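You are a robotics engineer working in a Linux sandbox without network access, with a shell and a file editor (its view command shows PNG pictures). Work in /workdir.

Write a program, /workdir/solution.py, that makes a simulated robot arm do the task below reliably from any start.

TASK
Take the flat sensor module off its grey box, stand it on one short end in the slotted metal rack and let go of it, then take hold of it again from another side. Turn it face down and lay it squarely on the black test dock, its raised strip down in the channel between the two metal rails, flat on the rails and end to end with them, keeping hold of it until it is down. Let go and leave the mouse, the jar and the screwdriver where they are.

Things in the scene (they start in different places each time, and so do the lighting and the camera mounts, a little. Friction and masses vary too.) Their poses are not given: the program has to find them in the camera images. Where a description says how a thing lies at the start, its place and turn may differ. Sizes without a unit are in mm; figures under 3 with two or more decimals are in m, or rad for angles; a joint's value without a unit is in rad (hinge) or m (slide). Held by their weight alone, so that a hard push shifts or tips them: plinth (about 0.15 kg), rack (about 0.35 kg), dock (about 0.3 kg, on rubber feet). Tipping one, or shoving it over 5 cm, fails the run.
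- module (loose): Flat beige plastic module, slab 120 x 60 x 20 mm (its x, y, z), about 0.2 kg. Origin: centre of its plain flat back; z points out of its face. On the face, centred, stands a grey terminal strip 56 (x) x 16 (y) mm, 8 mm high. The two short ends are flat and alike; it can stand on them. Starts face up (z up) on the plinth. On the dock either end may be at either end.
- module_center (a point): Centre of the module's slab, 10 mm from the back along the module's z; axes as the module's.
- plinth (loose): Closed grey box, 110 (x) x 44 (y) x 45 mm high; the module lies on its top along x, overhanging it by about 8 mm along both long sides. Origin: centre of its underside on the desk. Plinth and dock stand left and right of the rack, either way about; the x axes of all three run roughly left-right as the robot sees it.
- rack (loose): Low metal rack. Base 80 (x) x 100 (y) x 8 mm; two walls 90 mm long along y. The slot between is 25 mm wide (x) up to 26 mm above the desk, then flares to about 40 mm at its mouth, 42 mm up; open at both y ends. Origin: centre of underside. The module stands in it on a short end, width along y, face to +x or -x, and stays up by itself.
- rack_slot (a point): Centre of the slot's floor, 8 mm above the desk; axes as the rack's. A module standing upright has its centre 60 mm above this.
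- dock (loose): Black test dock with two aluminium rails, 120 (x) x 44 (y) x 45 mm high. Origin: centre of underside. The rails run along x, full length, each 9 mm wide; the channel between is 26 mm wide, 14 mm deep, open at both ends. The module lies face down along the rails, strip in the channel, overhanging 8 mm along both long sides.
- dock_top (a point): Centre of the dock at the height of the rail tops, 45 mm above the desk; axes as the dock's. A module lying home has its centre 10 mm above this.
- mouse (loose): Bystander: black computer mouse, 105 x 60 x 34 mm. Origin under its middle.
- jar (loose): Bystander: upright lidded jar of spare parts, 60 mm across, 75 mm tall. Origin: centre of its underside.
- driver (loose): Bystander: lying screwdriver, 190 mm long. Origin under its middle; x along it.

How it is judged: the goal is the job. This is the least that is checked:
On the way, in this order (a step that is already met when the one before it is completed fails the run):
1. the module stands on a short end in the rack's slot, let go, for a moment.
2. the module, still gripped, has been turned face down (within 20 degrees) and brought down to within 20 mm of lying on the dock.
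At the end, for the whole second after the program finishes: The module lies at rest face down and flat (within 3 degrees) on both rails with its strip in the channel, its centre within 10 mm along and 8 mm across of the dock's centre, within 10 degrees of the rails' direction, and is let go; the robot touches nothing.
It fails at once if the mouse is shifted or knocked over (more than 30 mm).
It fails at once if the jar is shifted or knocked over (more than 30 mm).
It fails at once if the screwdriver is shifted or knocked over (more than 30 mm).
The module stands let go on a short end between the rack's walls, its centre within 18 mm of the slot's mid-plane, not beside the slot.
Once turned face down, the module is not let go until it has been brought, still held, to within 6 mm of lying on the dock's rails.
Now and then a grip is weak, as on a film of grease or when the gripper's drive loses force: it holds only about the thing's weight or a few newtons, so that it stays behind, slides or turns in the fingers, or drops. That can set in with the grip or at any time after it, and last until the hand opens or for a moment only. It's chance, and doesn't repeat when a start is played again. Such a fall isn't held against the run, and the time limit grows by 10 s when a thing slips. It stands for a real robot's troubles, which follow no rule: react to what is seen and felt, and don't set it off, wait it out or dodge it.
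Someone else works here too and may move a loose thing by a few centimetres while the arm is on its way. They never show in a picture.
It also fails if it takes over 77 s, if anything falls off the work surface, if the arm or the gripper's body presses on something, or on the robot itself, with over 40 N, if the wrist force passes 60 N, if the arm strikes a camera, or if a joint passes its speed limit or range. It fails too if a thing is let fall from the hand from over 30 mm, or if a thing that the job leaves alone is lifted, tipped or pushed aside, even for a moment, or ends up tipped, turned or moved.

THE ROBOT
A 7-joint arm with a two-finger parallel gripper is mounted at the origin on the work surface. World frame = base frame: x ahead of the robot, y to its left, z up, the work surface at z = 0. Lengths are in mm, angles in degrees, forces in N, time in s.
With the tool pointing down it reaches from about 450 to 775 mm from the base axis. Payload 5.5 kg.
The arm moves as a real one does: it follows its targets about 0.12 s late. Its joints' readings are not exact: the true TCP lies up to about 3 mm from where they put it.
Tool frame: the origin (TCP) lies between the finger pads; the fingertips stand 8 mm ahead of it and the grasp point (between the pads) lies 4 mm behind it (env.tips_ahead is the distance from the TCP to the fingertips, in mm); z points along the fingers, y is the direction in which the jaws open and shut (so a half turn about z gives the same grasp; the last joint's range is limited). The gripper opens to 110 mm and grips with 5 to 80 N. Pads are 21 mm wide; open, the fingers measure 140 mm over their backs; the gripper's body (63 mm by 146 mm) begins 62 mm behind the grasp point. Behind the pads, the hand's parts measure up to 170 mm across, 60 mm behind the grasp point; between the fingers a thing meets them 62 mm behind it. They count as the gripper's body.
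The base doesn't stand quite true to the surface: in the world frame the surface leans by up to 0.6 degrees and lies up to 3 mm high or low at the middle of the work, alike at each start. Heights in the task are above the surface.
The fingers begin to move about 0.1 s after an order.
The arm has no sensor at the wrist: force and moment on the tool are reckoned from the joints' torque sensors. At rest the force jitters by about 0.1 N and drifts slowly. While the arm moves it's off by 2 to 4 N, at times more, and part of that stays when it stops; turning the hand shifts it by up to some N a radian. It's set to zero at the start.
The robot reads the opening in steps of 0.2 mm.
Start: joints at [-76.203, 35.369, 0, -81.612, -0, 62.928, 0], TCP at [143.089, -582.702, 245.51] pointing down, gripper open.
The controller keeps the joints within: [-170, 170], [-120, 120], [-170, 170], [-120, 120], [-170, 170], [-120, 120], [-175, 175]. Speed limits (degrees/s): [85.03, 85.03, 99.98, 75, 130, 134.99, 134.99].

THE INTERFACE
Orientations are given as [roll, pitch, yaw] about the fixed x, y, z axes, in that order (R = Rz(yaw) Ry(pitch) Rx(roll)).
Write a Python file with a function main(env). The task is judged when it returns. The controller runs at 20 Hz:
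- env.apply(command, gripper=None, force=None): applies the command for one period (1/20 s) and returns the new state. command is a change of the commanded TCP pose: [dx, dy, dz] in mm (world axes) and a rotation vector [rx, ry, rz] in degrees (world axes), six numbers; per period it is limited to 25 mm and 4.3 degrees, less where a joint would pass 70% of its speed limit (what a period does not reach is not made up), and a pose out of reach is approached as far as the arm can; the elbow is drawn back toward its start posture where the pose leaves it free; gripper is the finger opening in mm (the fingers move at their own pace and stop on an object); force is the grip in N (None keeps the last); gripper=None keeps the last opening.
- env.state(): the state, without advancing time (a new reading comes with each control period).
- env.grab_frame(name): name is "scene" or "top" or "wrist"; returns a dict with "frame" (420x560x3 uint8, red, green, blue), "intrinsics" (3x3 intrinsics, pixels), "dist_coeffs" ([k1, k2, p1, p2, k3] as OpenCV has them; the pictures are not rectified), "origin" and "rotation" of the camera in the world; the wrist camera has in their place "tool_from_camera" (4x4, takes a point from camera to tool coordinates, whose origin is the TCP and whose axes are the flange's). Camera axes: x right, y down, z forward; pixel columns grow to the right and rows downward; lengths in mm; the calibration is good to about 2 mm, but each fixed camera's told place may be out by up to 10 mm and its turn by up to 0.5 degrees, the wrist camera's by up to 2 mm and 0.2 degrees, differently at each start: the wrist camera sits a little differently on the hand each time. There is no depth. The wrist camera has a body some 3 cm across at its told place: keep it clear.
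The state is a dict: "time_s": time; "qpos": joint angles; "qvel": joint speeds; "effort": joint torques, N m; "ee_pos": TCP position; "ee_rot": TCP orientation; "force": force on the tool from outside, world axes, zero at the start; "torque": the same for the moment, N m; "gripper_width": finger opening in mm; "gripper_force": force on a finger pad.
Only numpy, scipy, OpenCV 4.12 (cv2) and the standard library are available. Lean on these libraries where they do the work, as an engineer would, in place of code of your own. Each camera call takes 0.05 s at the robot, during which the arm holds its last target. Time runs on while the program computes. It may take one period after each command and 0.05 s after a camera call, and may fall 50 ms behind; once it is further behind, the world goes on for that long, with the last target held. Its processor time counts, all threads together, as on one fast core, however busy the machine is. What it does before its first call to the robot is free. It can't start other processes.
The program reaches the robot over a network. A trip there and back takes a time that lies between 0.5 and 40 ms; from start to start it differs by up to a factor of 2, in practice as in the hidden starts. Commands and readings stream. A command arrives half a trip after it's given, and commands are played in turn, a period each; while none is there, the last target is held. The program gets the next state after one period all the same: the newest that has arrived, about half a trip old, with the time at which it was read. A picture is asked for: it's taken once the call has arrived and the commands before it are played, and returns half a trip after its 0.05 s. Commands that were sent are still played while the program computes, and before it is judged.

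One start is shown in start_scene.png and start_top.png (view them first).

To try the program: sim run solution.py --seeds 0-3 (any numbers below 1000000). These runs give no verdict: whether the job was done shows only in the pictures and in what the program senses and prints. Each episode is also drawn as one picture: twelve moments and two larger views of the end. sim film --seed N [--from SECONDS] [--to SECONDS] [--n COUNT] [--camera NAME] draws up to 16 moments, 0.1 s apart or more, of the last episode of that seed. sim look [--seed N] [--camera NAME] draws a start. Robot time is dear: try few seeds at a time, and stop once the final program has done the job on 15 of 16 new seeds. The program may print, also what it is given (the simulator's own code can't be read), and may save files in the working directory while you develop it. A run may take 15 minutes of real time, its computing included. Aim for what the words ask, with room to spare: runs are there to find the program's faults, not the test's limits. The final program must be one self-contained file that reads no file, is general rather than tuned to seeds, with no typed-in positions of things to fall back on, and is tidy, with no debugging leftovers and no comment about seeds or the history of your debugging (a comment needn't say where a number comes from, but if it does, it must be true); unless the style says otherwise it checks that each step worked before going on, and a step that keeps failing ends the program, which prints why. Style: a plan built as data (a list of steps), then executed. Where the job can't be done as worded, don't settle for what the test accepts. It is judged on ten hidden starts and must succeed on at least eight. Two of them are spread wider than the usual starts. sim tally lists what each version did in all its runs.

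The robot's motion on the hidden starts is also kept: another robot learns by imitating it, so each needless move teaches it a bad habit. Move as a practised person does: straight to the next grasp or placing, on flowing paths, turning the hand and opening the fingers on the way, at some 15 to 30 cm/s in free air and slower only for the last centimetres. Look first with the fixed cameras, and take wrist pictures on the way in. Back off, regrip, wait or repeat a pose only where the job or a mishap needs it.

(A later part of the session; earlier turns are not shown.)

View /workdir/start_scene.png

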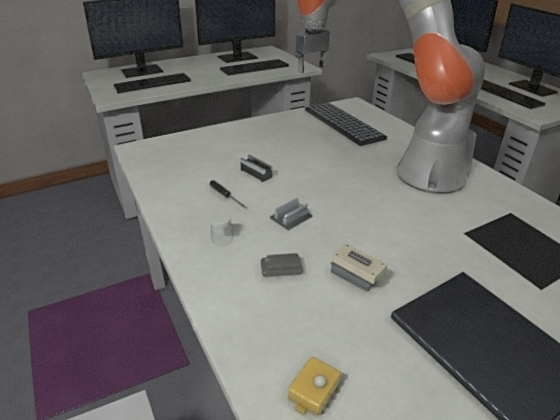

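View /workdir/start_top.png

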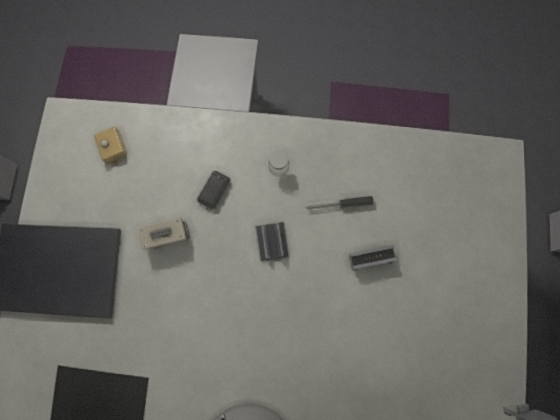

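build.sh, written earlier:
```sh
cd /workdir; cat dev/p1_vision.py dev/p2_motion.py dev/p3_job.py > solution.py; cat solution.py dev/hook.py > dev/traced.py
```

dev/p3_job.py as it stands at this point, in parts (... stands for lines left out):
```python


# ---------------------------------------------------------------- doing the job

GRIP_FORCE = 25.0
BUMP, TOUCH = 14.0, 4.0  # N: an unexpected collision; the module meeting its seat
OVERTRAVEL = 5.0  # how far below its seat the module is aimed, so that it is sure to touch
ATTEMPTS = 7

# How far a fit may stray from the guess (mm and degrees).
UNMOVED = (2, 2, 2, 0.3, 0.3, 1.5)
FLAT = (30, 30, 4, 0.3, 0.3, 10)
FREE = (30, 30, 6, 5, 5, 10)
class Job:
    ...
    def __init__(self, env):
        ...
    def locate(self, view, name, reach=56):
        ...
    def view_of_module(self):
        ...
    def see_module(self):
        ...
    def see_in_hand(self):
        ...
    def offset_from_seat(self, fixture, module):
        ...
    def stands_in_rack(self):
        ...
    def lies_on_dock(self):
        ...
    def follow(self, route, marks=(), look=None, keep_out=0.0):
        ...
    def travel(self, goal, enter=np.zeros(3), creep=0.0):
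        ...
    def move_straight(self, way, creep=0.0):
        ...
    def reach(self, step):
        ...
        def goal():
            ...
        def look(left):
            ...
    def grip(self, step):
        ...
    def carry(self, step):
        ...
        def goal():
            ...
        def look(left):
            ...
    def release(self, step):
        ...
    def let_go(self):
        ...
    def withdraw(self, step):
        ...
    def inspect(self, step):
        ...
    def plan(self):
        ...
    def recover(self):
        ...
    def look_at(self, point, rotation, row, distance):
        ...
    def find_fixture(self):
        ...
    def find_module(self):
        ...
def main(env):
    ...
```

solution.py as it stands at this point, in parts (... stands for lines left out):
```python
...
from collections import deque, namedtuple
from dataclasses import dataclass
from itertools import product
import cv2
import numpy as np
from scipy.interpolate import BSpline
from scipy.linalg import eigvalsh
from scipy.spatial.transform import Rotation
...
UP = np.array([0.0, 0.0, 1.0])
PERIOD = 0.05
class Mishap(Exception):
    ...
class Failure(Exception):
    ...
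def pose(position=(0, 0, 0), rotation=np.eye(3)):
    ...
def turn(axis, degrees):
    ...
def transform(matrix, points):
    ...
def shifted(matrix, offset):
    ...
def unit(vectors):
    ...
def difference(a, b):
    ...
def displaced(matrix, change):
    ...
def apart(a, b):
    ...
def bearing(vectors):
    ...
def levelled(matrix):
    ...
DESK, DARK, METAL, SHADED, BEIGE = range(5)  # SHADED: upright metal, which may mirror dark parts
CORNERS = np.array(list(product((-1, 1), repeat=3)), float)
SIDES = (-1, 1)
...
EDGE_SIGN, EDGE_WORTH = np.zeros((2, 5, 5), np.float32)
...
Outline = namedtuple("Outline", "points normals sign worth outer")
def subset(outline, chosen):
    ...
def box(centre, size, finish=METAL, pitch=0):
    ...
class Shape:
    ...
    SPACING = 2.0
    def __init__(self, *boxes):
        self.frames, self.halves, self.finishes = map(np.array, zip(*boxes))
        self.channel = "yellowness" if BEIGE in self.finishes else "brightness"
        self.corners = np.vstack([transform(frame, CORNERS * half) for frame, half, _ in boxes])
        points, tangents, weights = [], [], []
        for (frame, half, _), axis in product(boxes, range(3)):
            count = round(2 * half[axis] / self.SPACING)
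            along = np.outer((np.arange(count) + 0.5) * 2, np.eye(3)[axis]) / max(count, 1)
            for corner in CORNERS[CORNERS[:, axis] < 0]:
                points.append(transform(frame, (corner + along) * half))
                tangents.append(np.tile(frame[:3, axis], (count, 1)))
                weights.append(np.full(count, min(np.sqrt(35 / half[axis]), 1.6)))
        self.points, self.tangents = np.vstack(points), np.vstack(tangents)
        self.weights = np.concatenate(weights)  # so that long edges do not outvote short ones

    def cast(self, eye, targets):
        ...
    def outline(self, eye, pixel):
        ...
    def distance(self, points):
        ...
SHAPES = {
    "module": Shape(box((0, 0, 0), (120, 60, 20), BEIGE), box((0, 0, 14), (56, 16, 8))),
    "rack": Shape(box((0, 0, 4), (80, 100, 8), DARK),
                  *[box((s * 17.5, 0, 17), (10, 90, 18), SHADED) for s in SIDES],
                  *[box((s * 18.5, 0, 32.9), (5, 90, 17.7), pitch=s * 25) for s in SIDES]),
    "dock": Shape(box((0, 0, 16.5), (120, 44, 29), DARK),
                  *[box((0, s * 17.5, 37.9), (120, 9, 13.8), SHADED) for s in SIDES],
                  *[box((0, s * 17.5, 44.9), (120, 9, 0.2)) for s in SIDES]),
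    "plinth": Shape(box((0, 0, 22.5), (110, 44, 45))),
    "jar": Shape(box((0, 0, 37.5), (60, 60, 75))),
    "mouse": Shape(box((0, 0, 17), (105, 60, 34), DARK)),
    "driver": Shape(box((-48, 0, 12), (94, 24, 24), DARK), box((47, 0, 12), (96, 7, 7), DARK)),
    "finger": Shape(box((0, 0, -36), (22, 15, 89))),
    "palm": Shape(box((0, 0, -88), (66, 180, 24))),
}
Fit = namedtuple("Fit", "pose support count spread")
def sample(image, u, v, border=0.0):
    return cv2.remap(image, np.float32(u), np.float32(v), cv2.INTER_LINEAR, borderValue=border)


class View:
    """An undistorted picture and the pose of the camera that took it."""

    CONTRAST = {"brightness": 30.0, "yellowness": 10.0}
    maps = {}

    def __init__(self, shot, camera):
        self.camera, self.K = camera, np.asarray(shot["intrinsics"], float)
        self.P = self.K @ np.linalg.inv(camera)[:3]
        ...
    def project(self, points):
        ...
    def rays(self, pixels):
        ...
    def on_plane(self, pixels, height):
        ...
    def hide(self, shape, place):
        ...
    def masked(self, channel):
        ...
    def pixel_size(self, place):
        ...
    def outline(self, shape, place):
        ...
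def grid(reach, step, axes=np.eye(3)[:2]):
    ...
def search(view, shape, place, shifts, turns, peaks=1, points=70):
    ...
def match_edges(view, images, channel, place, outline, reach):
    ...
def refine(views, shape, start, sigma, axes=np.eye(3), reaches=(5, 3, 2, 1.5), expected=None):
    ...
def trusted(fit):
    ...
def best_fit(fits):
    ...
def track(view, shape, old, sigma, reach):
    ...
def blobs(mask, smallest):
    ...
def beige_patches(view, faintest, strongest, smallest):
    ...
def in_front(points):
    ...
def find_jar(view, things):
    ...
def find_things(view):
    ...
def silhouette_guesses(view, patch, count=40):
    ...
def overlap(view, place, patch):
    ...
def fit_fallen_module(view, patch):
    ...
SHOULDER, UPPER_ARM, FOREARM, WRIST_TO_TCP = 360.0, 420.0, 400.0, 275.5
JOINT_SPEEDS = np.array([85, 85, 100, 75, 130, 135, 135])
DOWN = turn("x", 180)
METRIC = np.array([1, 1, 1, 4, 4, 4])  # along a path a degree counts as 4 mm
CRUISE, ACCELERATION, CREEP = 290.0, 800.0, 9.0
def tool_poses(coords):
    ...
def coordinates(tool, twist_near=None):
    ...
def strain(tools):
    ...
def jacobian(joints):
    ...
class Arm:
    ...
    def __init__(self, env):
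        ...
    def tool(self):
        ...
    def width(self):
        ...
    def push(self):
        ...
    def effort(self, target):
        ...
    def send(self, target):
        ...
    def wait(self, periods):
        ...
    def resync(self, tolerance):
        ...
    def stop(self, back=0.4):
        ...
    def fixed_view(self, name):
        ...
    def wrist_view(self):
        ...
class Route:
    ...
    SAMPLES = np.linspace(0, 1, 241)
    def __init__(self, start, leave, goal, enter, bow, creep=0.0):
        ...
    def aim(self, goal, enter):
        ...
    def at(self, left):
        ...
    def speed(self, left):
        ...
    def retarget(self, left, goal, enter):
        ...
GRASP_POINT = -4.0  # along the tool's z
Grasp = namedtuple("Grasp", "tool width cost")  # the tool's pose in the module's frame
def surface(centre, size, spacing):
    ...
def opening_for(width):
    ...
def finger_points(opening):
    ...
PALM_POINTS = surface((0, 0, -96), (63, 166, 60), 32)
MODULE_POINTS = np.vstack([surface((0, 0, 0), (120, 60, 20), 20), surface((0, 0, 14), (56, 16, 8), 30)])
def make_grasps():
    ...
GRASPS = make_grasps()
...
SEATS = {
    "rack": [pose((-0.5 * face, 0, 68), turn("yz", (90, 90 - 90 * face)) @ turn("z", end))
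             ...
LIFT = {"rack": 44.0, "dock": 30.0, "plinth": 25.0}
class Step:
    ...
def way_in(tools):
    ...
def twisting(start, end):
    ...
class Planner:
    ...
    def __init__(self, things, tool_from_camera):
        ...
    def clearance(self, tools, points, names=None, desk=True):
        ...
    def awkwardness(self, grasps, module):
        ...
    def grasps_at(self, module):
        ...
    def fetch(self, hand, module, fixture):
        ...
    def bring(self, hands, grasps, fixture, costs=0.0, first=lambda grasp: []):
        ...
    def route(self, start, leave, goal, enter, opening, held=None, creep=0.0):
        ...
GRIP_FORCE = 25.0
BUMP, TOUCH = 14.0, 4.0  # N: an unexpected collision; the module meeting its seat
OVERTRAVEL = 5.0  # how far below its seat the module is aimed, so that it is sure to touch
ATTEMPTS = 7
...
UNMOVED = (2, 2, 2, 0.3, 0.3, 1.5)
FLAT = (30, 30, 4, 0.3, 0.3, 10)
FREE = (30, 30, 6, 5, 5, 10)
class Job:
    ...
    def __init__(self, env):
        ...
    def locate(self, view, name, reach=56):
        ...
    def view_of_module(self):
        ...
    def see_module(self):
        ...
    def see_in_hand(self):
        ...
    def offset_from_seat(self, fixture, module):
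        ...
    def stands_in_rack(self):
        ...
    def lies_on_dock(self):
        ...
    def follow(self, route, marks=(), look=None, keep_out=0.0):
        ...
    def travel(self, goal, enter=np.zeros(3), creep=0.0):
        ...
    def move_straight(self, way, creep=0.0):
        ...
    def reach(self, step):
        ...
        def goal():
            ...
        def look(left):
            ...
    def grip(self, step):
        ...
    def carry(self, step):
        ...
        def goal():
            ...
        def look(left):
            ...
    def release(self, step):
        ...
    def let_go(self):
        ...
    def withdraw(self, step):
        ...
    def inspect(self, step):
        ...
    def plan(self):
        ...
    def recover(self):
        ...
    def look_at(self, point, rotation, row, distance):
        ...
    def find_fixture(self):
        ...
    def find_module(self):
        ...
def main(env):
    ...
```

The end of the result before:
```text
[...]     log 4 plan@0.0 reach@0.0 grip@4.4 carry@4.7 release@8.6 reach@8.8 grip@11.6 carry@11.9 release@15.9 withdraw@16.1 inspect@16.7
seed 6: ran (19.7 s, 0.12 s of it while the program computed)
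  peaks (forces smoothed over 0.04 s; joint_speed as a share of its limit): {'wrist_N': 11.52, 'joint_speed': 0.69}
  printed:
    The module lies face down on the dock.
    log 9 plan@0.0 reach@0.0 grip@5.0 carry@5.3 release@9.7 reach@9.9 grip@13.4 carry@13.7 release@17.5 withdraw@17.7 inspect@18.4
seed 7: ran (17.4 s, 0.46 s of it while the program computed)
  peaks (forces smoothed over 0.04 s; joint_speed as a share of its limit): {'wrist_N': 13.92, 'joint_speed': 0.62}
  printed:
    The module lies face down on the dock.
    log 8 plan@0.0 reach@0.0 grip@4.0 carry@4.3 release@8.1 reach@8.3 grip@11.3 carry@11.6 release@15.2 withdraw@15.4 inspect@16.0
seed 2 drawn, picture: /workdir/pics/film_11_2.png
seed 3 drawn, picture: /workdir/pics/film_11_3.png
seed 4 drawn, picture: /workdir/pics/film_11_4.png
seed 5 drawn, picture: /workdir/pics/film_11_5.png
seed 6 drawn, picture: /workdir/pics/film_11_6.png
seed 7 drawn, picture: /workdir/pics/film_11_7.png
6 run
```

```bash
cd /workdir; cat > dev/sumry.py <<'E'
import sys,pickle; sys.path.insert(0,'/workdir')
from solution import *
np.set_printoptions(precision=1,suppress=True,linewidth=240)
for k in sys.argv[1:]:
    L=pickle.load(open('/workdir/data/run_%s.pkl'%k,'rb'));S=L['states'];F=np.array([s['force'] for s in S]);st=L['steps'];print('== log',k)
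    push=np.array([F[i]-np.median(F[max(i-9,0):max(i-2,1)],0) for i in range(len(F))]);N=np.linalg.norm(push,axis=1)
    B={}
    for r in L['fits']: B.setdefault((r[0],r[1]),[]).append(Fit(*r[3]))
    for a,b in zip(st,st[1:]+[(None,0,len(S),len(L['shots']),st[-1][4],None)]):
        if a[0] not in('reach','carry','inspect'): continue
        sup=' '.join('%s%.2f%s'%(n[0],best_fit(f).support,'' if trusted(best_fit(f)) else '!') for (i,n),f in B.items() if a[3]<=i<b[3])
        x=''
        if a[0]=='carry' and b[0]=='release':
            s=S[b[2]-1];M=pose(s['ee_pos'],turn('xyz',s['ee_rot']))@b[5];n='rack' if abs(M[2,0])>.7 else 'dock';l=np.linalg.inv(levelled(b[4][n]))@M
            x='%s off %s  endpush %s slip %s'%(n,l[:3,3]-[0,0,68 if n=='rack' else 55],push[b[2]-3:b[2]+2,2],apart(a[5],b[5]))
        if a[0]=='inspect':
            f=best_fit([f for (i,n),f in B.items() if a[3]<=i<b[3]][-1]);l=np.linalg.inv(levelled(a[4]['dock']))@f.pose;x='final %s tilt %.1f yaw %.1f'%(l[:3,3]-[0,0,55],np.degrees(np.arccos(abs(l[2,2]))),(bearing(l[:3,0])+90)%180-90)
        print('  %-7s push %.1f | %s | %s'%(a[0],N[a[2]:max(b[2]-3,a[2]+1)].max() if a[2]<len(N) else 0,sup,x))
E
python3 dev/sumry.py 2 3 4 5 6 7 8 9; python3 dev/show.py 6; python3 - <<'E'
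import pickle,cv2,numpy as np
a=pickle.load(open('/workdir/data/run_1.pkl','rb'))['shots'];b=pickle.load(open('/workdir/data/run_3.pkl','rb'))['shots']
cv2.imwrite('/workdir/dev/z.png',cv2.resize(np.hstack([x[1]['frame'][130:360,170:390,::-1] for x in(a[6],b[5],b[4])]),None,fx=3,fy=3,interpolation=cv2.INTER_CUBIC))
E
```

View /workdir/dev/m.png

View /workdir/dev/z.png

```text
== log 2
  reach   push 4.0 | m0.86 m1.00 m1.00 | 
  carry   push 5.1 | m0.99 m0.99 r0.78 m1.00 r0.64 m0.97 r0.61 | rack off [-0.6  0.   1.8]  endpush [ 0.7  7.4 13.1  5.2  0.8] slip [2.6 0.4]
  reach   push 4.3 | m0.94 | 
  carry   push 5.8 | m0.79 m0.86 d0.68! m0.93 d0.58 m0.88 d0.57 | dock off [-0.2 -0.1  0.9]  endpush [ 0.9 11.2 17.1  6.3  1.1] slip [2.7 0.2]
  inspect push 0.0 | m0.95 | final [-0.9  0.   0.1] tilt 0.7 yaw 0.1
== log 3
  reach   push 3.6 | m0.88! m0.97 m0.66 | 
  carry   push 5.9 | m1.00 m0.93 r0.90 m0.86 r0.80 m0.90 r0.81 | rack off [ 0.5  0.  -0.9]  endpush [0.1 4.7 4.3 0.5 0.6] slip [3.5 2.8]
  reach   push 3.7 | m0.92 | 
  carry   push 5.2 | m0.87 m0.85 d0.64 m0.83 d0.54 m0.83 d0.47 | dock off [ 0.  -0.  -0.5]  endpush [3.8 7.7 7.2 5.  1.3] slip [0.9 0.2]
  inspect push 0.0 | m0.85 | final [ 0.6 -0.4 -1.2] tilt 0.8 yaw -0.0
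== log 4
  reach   push 3.8 | m0.94 m0.71 m0.96 | 
  carry   push 5.5 | m1.00 m0.97 r0.85 m0.97 r0.78 m0.99 r0.74 | rack off [-0.7 -0.1  1.5]  endpush [ 1.6 14.6 20.2  7.7  1.8] slip [1.2 1.2]
  reach   push 3.9 | m0.87 | 
  carry   push 5.1 | m0.79 m0.84 d0.94! m0.78 d0.64 m0.87 d0.60 | dock off [-0.  -0.1 -0.4]  endpush [ 3.8  8.3 13.6  5.5  2.3] slip [0.4 0.4]
  inspect push 0.0 | m0.97 | final [-0.7 -0.1 -1.1] tilt 0.6 yaw -0.1
== log 5
  reach   push 3.0 | m0.95 m0.77 m0.90 | 
  carry   push 6.4 | m0.99 m0.99 r0.45! m1.00 r0.77 m0.99 r0.67 | rack off [-0.6 -0.   1. ]  endpush [ 0.3 10.3 15.8  5.9  1.3] slip [1.2 0.8]
  reach   push 2.3 | m0.94 | 
  carry   push 6.6 | m0.83 m0.87 d0.61! m0.91 d0.63 m0.85 d0.64 | dock off [-0.  -0.1  0.7]  endpush [ 2.   9.  13.3  5.   2.6] slip [0.6 0.5]
  inspect push 0.0 | m0.95 | final [-0.6  0.   0.5] tilt 0.6 yaw 0.3
== log 6
  reach   push 2.7 | m0.99 m0.94 m0.75 | 
  carry   push 4.1 | m0.98 m0.79 r0.89! m0.74 r0.74 m0.85 r0.79 | rack off [-0.7 -0.1 -0.5]  endpush [-0.5 16.1 22.6  7.3  0.3] slip [2.6 0.3]
  reach   push 2.7 | m0.92 | 
  carry   push 4.5 | m0.77 m0.80 d0.54! m0.83 d0.44! | 
  carry   push 3.2 | m0.82 d0.68 m0.81 d0.74 m0.87 d0.60 m0.85 d0.55 | dock off [-0.  -0.2  0.4]  endpush [-0.   8.9 13.5  4.2  1.2] slip [0.2 0.1]
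  inspect push 0.0 | m0.97 | final [-1.  -0.3 -0.5] tilt 0.7 yaw 0.3
== log 7
  reach   push 3.0 | m0.90 m0.70 m0.97 | 
  carry   push 5.8 | m1.00 m0.98 r0.00! m0.95 r0.88 m0.99 r0.79 | rack off [-0.6 -0.1  1.1]  endpush [ 0.5 13.5 18.7  5.7  0.4] slip [1.6 1. ]
  reach   push 3.1 | m0.92 | 
  carry   push 5.0 | m0.90 m0.97 d0.85! m0.93 d0.55 m0.95 d0.57 | dock off [-0.1 -0.2  1.1]  endpush [ 0.3 10.5 16.4  5.5  1.1] slip [0.4 0.4]
  inspect push 0.0 | m1.00 | final [-0.  -0.3  0.7] tilt 1.2 yaw 0.1
== log 8
  reach   push 3.4 | m1.00 m0.90 m0.77 | 
  carry   push 5.4 | m0.97 m0.86 r0.63! m0.91 r0.76 m0.94 r0.56 | rack off [0.7 0.1 1. ]  endpush [ 0.1  6.6 19.9  4.8 -1.1] slip [1.9 0.2]
  reach   push 3.0 | m0.99 | 
  carry   push 6.6 | m0.88 m0.87 d0.35! m0.90 d0.46 m0.88 d0.59 | dock off [0.  0.  0.5]  endpush [ 0.8  4.5 11.   4.3  1. ] slip [0.5 0.5]
  inspect push 0.0 | m1.00 | final [ 0.8  0.  -0.2] tilt 0.7 yaw 0.2
== log 9
  reach   push 2.9 | m0.98 m1.00 m1.00 | 
  carry   push 3.9 | m1.00 m0.97 r0.81 m0.93 r0.73 m0.91 r0.62 | rack off [0.7 0.1 1.9]  endpush [ 0.9 10.6 17.1  5.9  0.3] slip [0.9 0.9]
  reach   push 4.3 | m0.90 | 
  carry   push 4.9 | m0.83 m0.87 d0.49 m0.73 d0.49 m0.88 d0.44! | dock off [-0.1 -0.9  0.7]  endpush [ 2.6  8.6 13.6  7.1  3.6] slip [1.2 0.3]
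  inspect push 0.0 | m0.97 | final [ 0.5 -2.  -0.2] tilt 1.0 yaw 0.1
top module [660.7 259.3  55. ] 80.0
top dock [ 581.7 -335.1   -0. ] 76.8
top rack [532.5 -34.5  -0. ] 87.4
2 4.47 reach module (4) [668.2 262.2  50.7] up [-0.1 -0.  89.9] yaw 170.5 sup 0.99 n 129 spr 0.7 hand [ -7.3 -28.3 119. ] 42.6
3 4.72 reach module (1) [668.1 262.7  49.9] up [-0.2 -0.  89.8] yaw 170.6 sup 0.94 n 109 spr 0.8 hand [ 19.4 -12.9  81.1] 40.8
4 5.03 reach module (1) [668.  262.7  49.5] up [-0.2 -0.  89.8] yaw 170.6 sup 0.75 n 115 spr 0.7 hand [23.2 -1.1 47.1] 39.9
5 6.38 carry module (1) [666.4 262.4  70.4] up [-0.5 -0.2 89.5] yaw 170.7 sup 0.98 n 122 spr 0.6 hand [-0.6  1.4 -4.8] 39.8
6 7.98 carry module (1) [556.3  16.4 121.6] up [-74.2  -1.3  15.8] yaw 176.5 sup 0.79 n 111 spr 0.7 hand [ 1.2  1.3 -3.5] 39.5
6 7.98 carry rack (4) [540.6 -36.   -2.5] up [-0. -0. 90.] yaw 177.5 sup 0.89 n 34 spr 1.9
7 8.23 carry module (1) [541.1 -17.9 122.3] up [-84.   -0.5   5.9] yaw 177.2 sup 0.74 n 110 spr 0.7 hand [ 1.5  1.2 -2.5] 39.8
7 8.23 carry rack (4) [540.2 -36.1  -2.1] up [ 0.1 -0.  89.9] yaw 176.8 sup 0.74 n 85 spr 0.9
8 8.59 carry module (1) [537.  -36.2 108.9] up [-89.7  -0.1   0.3] yaw 177.0 sup 0.85 n 110 spr 0.7 hand [ 1.6  1.3 -2.3] 39.8
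8 8.59 carry rack (1) [540.3 -35.7  -1.5] up [ 0.1 -0.1 89.9] yaw 176.9 sup 0.79 n 124 spr 0.5
9 12.29 reach module (4) [540.2 -34.   65.6] up [-89.6  -0.1  -0.4] yaw 176.5 sup 0.92 n 76 spr 0.4 hand [ 9.8  1.4 23.7] 48.0
10 13.39 carry module (1) [540.2 -34.   78.2] up [-89.6  -0.2  -0.3] yaw 176.7 sup 0.77 n 80 spr 0.5 hand [-0.2  1.2 -3.9] 49.9
11 15.15 carry module (1) [ 573.9 -281.4  102.2] up [-16.2   2.3 -73.6] yaw 168.1 sup 0.80 n 79 spr 0.4 hand [-0.2  1.2 -3.2] 49.8
11 15.15 carry dock (4) [ 595.7 -337.9   -1.1] up [ 0. -0. 90.] yaw 171.8 sup 0.54 n 36 spr 3.6
12 15.45 carry module (1) [ 579.5 -319.4   95.4] up [ -4.8   0.9 -85.1] yaw 167.1 sup 0.83 n 78 spr 0.4 hand [-0.4  1.1 -3.3] 49.7
12 15.45 carry dock (4) [ 594.1 -330.5    0.2] up [ 0.  0. 90.] yaw 166.6 sup 0.44 n 127 spr 0.9
13 15.65 recover module (1) [ 580.9 -329.1   91.7] up [ -1.8   0.4 -88.2] yaw 166.9 sup 0.85 n 78 spr 0.4 hand [-0.3  1.2 -3.2] 49.8
14 16.55 recover module (1) [ 581.4 -314.6  190.3] up [ -1.7   0.3 -88.3] yaw 166.7 sup 0.78 n 81 spr 0.4 hand [-0.2  1.3 -3.4] 49.9
14 16.55 recover dock (4) [ 592.  -340.2    0.1] up [ 0.1  0.  89.9] yaw 166.8 sup 0.76 n 217 spr 0.9
15 16.91 carry module (1) [ 582.9 -318.   178.8] up [ -1.4   0.2 -88.6] yaw 166.6 sup 0.82 n 81 spr 0.4 hand [-0.1  1.4 -3.3] 50.0
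15 16.91 carry dock (1) [ 592.  -339.9    0. ] up [ 0.1  0.1 89.9] yaw 166.9 sup 0.68 n 223 spr 0.8
16 17.01 carry module (1) [ 584.1 -321.5  166. ] up [ -1.1   0.2 -88.9] yaw 166.7 sup 0.81 n 81 spr 0.4 hand [-0.1  1.4 -3.3] 50.0
16 17.01 carry dock (1) [ 591.8 -340.    -0. ] up [ 0.1  0.1 89.8] yaw 166.9 sup 0.74 n 219 spr 0.7
17 17.36 carry module (1) [ 590.4 -336.4  109.9] up [ -0.2   0.1 -89.8] yaw 166.9 sup 0.87 n 80 spr 0.3 hand [-0.1  1.4 -3.3] 50.0
17 17.36 carry dock (1) [ 591.4 -339.4    2. ] up [ 0.2  0.2 89.8] yaw 166.7 sup 0.60 n 135 spr 0.8
18 17.62 carry module (1) [ 591.7 -339.6   85.1] up [ -0.2  -0.  -89.8] yaw 166.9 sup 0.85 n 81 spr 0.4 hand [-0.3  1.3 -3.2] 49.8
18 17.62 carry dock (1) [ 591.  -339.4    0.9] up [ 0.2  0.2 89.7] yaw 166.1 sup 0.55 n 112 spr 0.8
19 19.52 inspect module (1) [ 591.  -340.5   55.4] up [  0.5  -0.5 -89.3] yaw 166.4 sup 0.97 n 94 spr 0.6 hand [-0.3  1.3 66.6] 50.3
```

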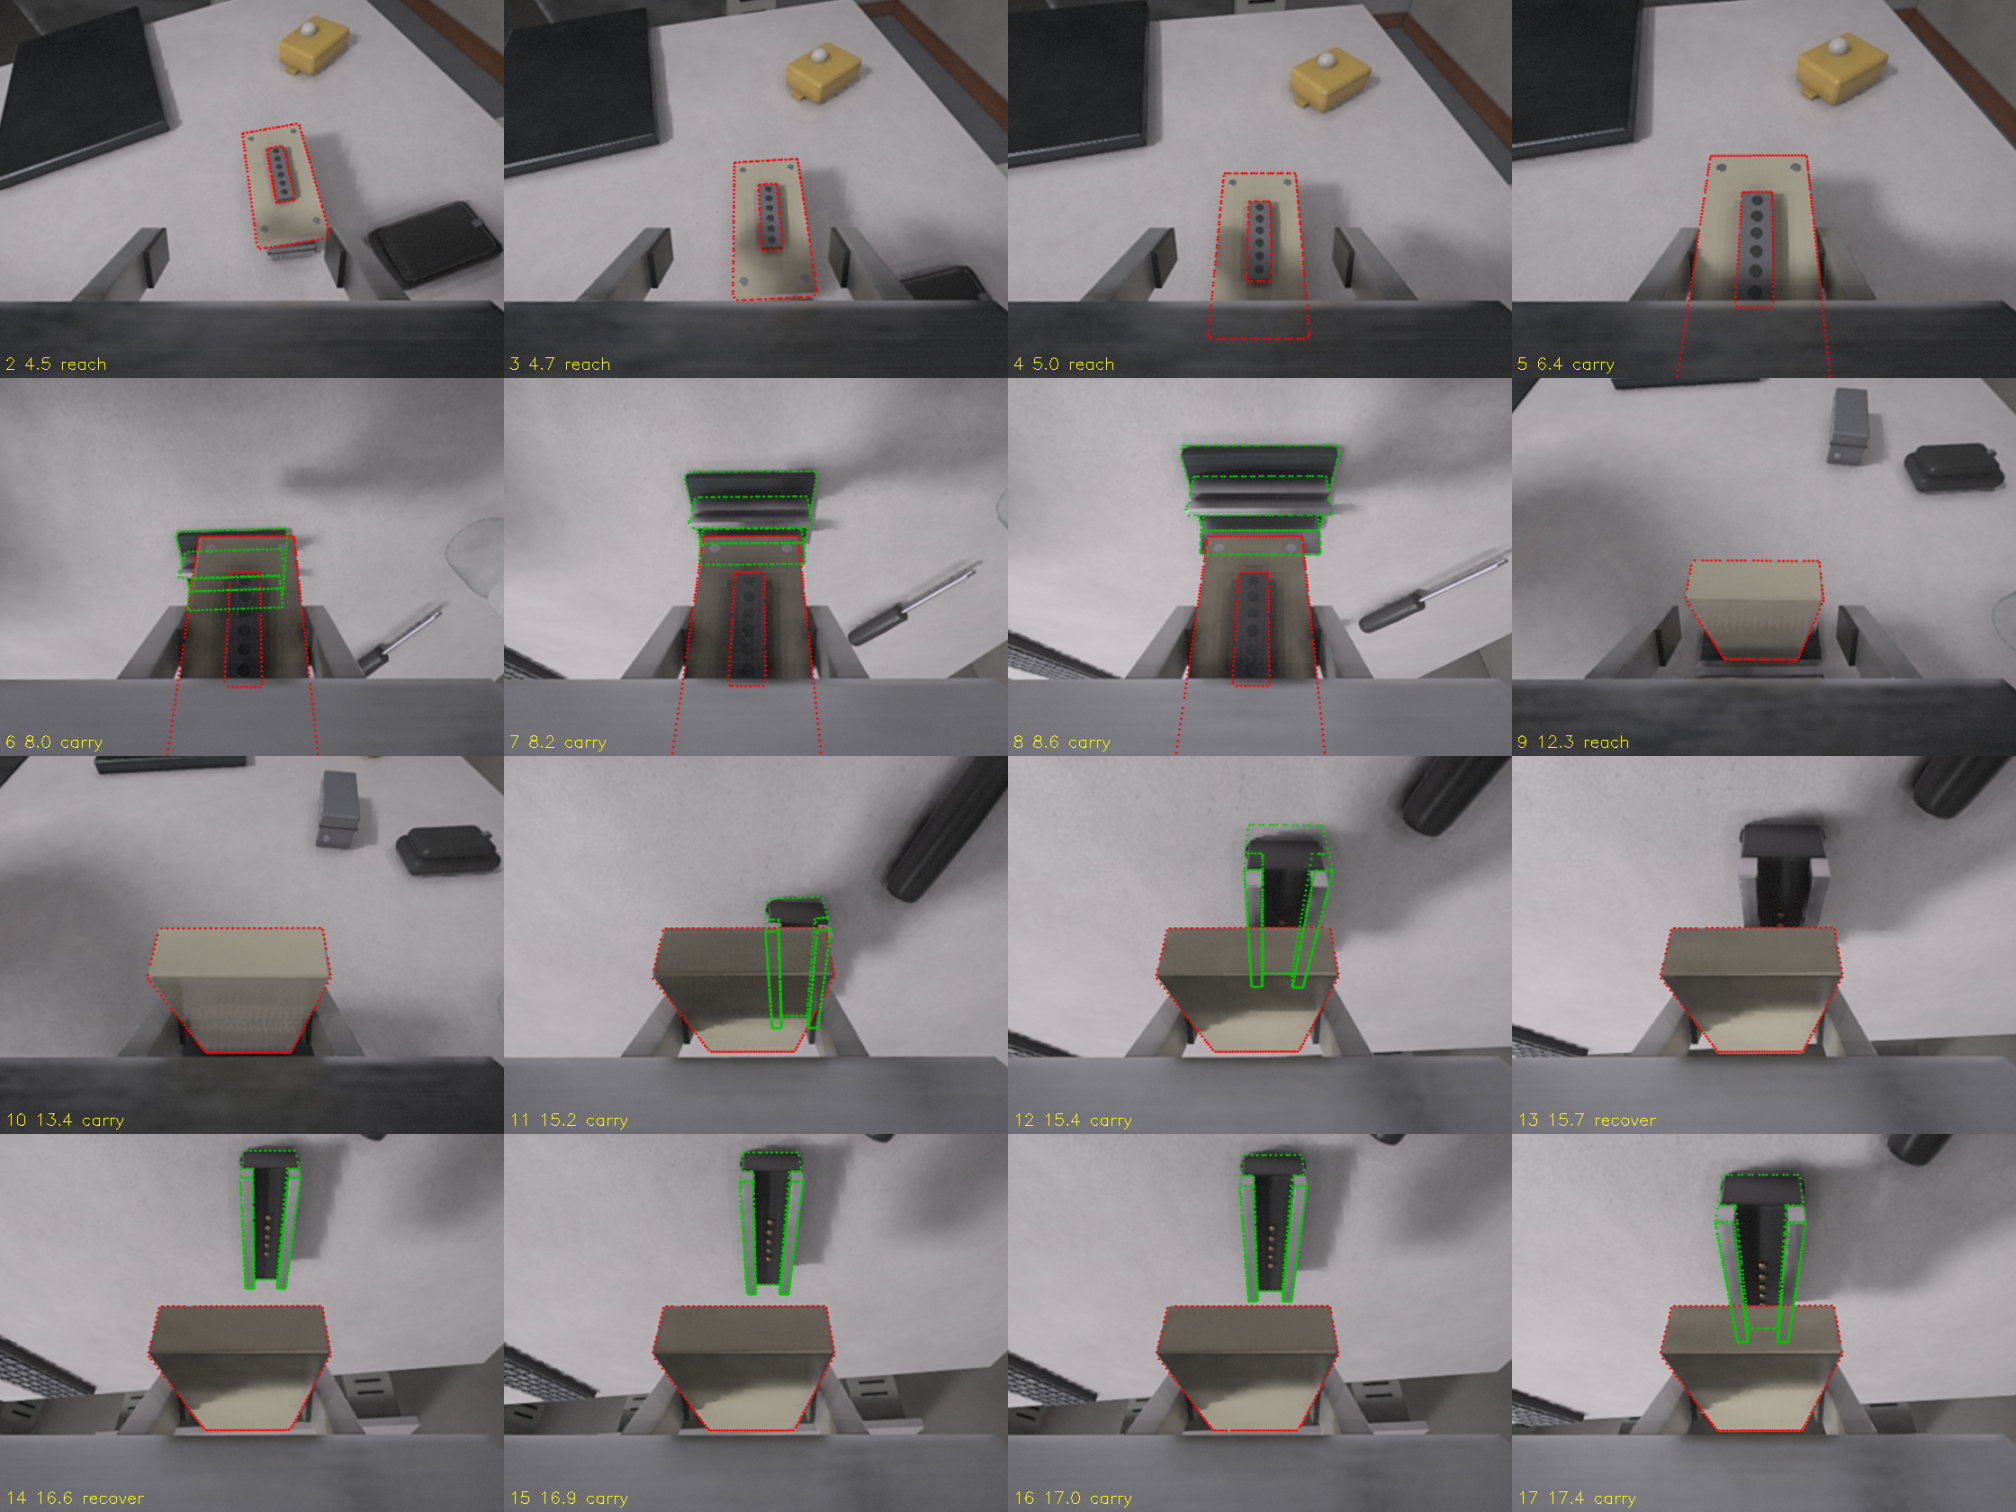

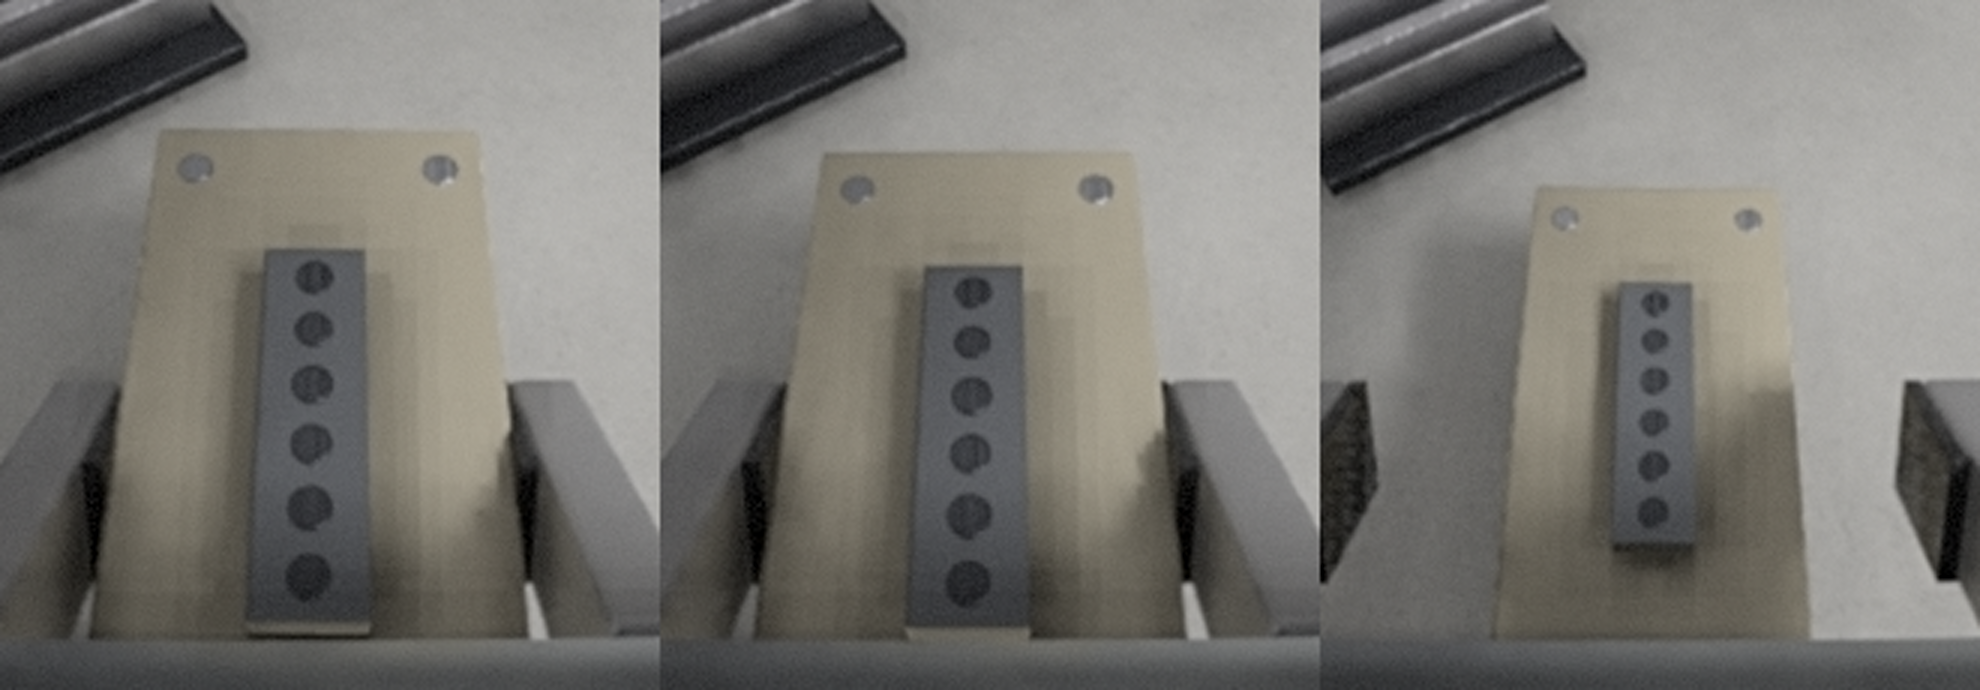

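```bash
cd /workdir; sed -i 's/^GRIP_FORCE = 25.0/GRIP_FORCE = 42.0/' dev/p3_job.py; sh dev/build.sh; cat > dev/cases.py <<'E'
import sys,pickle,time,glob; sys.path.insert(0,'/workdir')
from solution import *
import solution as S
np.set_printoptions(precision=1,suppress=True,linewidth=240)
def mk(sh,st,held):
    T=pose(st['ee_pos'],turn('xyz',st['ee_rot']))
    v=View(sh,T@sh['tool_from_camera']);v.hide(SHAPES['palm'],T)
    for s in SIDES: v.hide(SHAPES['finger'],T@pose((0,s*(st['gripper_width']/2+7.5),0)))
    v.hide(SHAPES['module'],T@held);return v
def cases(name,logs):
    out=[]
    for k in logs:
        L=pickle.load(open('/workdir/data/run_%s.pkl'%k,'rb'));st=L['steps']
        for a,b in zip(st,st[1:]):
            if a[0]=='carry':
                ids=sorted({r[0] for r in L['fits'] if r[1]==name and a[3]<=r[0]<b[3]})
                rel=[s for s in st if s[0]=='release' and s[1]>=a[1]]
                for i in ids:
                    if rel: out.append(((k,i),mk(*L['shots'][i][1:],b[5] if b[5] is not None else a[5]),levelled(rel[0][4][name]),a[4][name]))
    return out
E
cat > dev/t7.py <<'E'
from cases import *
name=sys.argv[1];C=cases(name,range(2,10));ims=[];sh=SHAPES[name]
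for key,v,p,_ in C:
    f=refine([v],sh,p,(2,2,2,.3,.3,1.5))
    if f.count<90: continue
    o=v.outline(sh,f.pose);px=v.project(transform(f.pose,o.points));ok=(px[:,1]>3)&(v.hidden[np.clip(px[:,1].astype(int),0,419),np.clip(px[:,0].astype(int),0,559)]==0)
    c=int(px[ok,0].mean());w=75 if name=='dock' else 140;x0=max(c-w,0);k=2.6 if name=='dock' else 1.4
    im=cv2.resize(v.colour[:200,x0:x0+2*w,::-1],None,fx=k,fy=k,interpolation=cv2.INTER_CUBIC)
    for j in np.where(ok)[0][::2]:
        r,J,cl,wo=match_edges(v,{'brightness':v.masked('brightness')},'brightness',f.pose,subset(o,[j]),2)
        if len(r): x,y=(px[j]-[x0,0]+.5)*k-.5;cv2.circle(im,(int(x*4),int(y*4)),4,(0,255,0) if cl[0]>.5 and abs(r[0])<1.3 else (0,0,255),-1,cv2.LINE_AA,2)
    cv2.putText(im,'%s %.2f'%(key,f.support),(5,im.shape[0]-8),0,.6,(0,255,255),1);ims.append(im)
n=15 if name=='dock' else 20;ims=ims[:n]+[ims[0]*0]*(n-len(ims));cv2.imwrite('/workdir/dev/z.png',np.vstack([np.hstack(ims[i:i+5]) for i in range(0,n,5)]))
E
cd dev; python3 t7.py dock
```

View /workdir/dev/z.png

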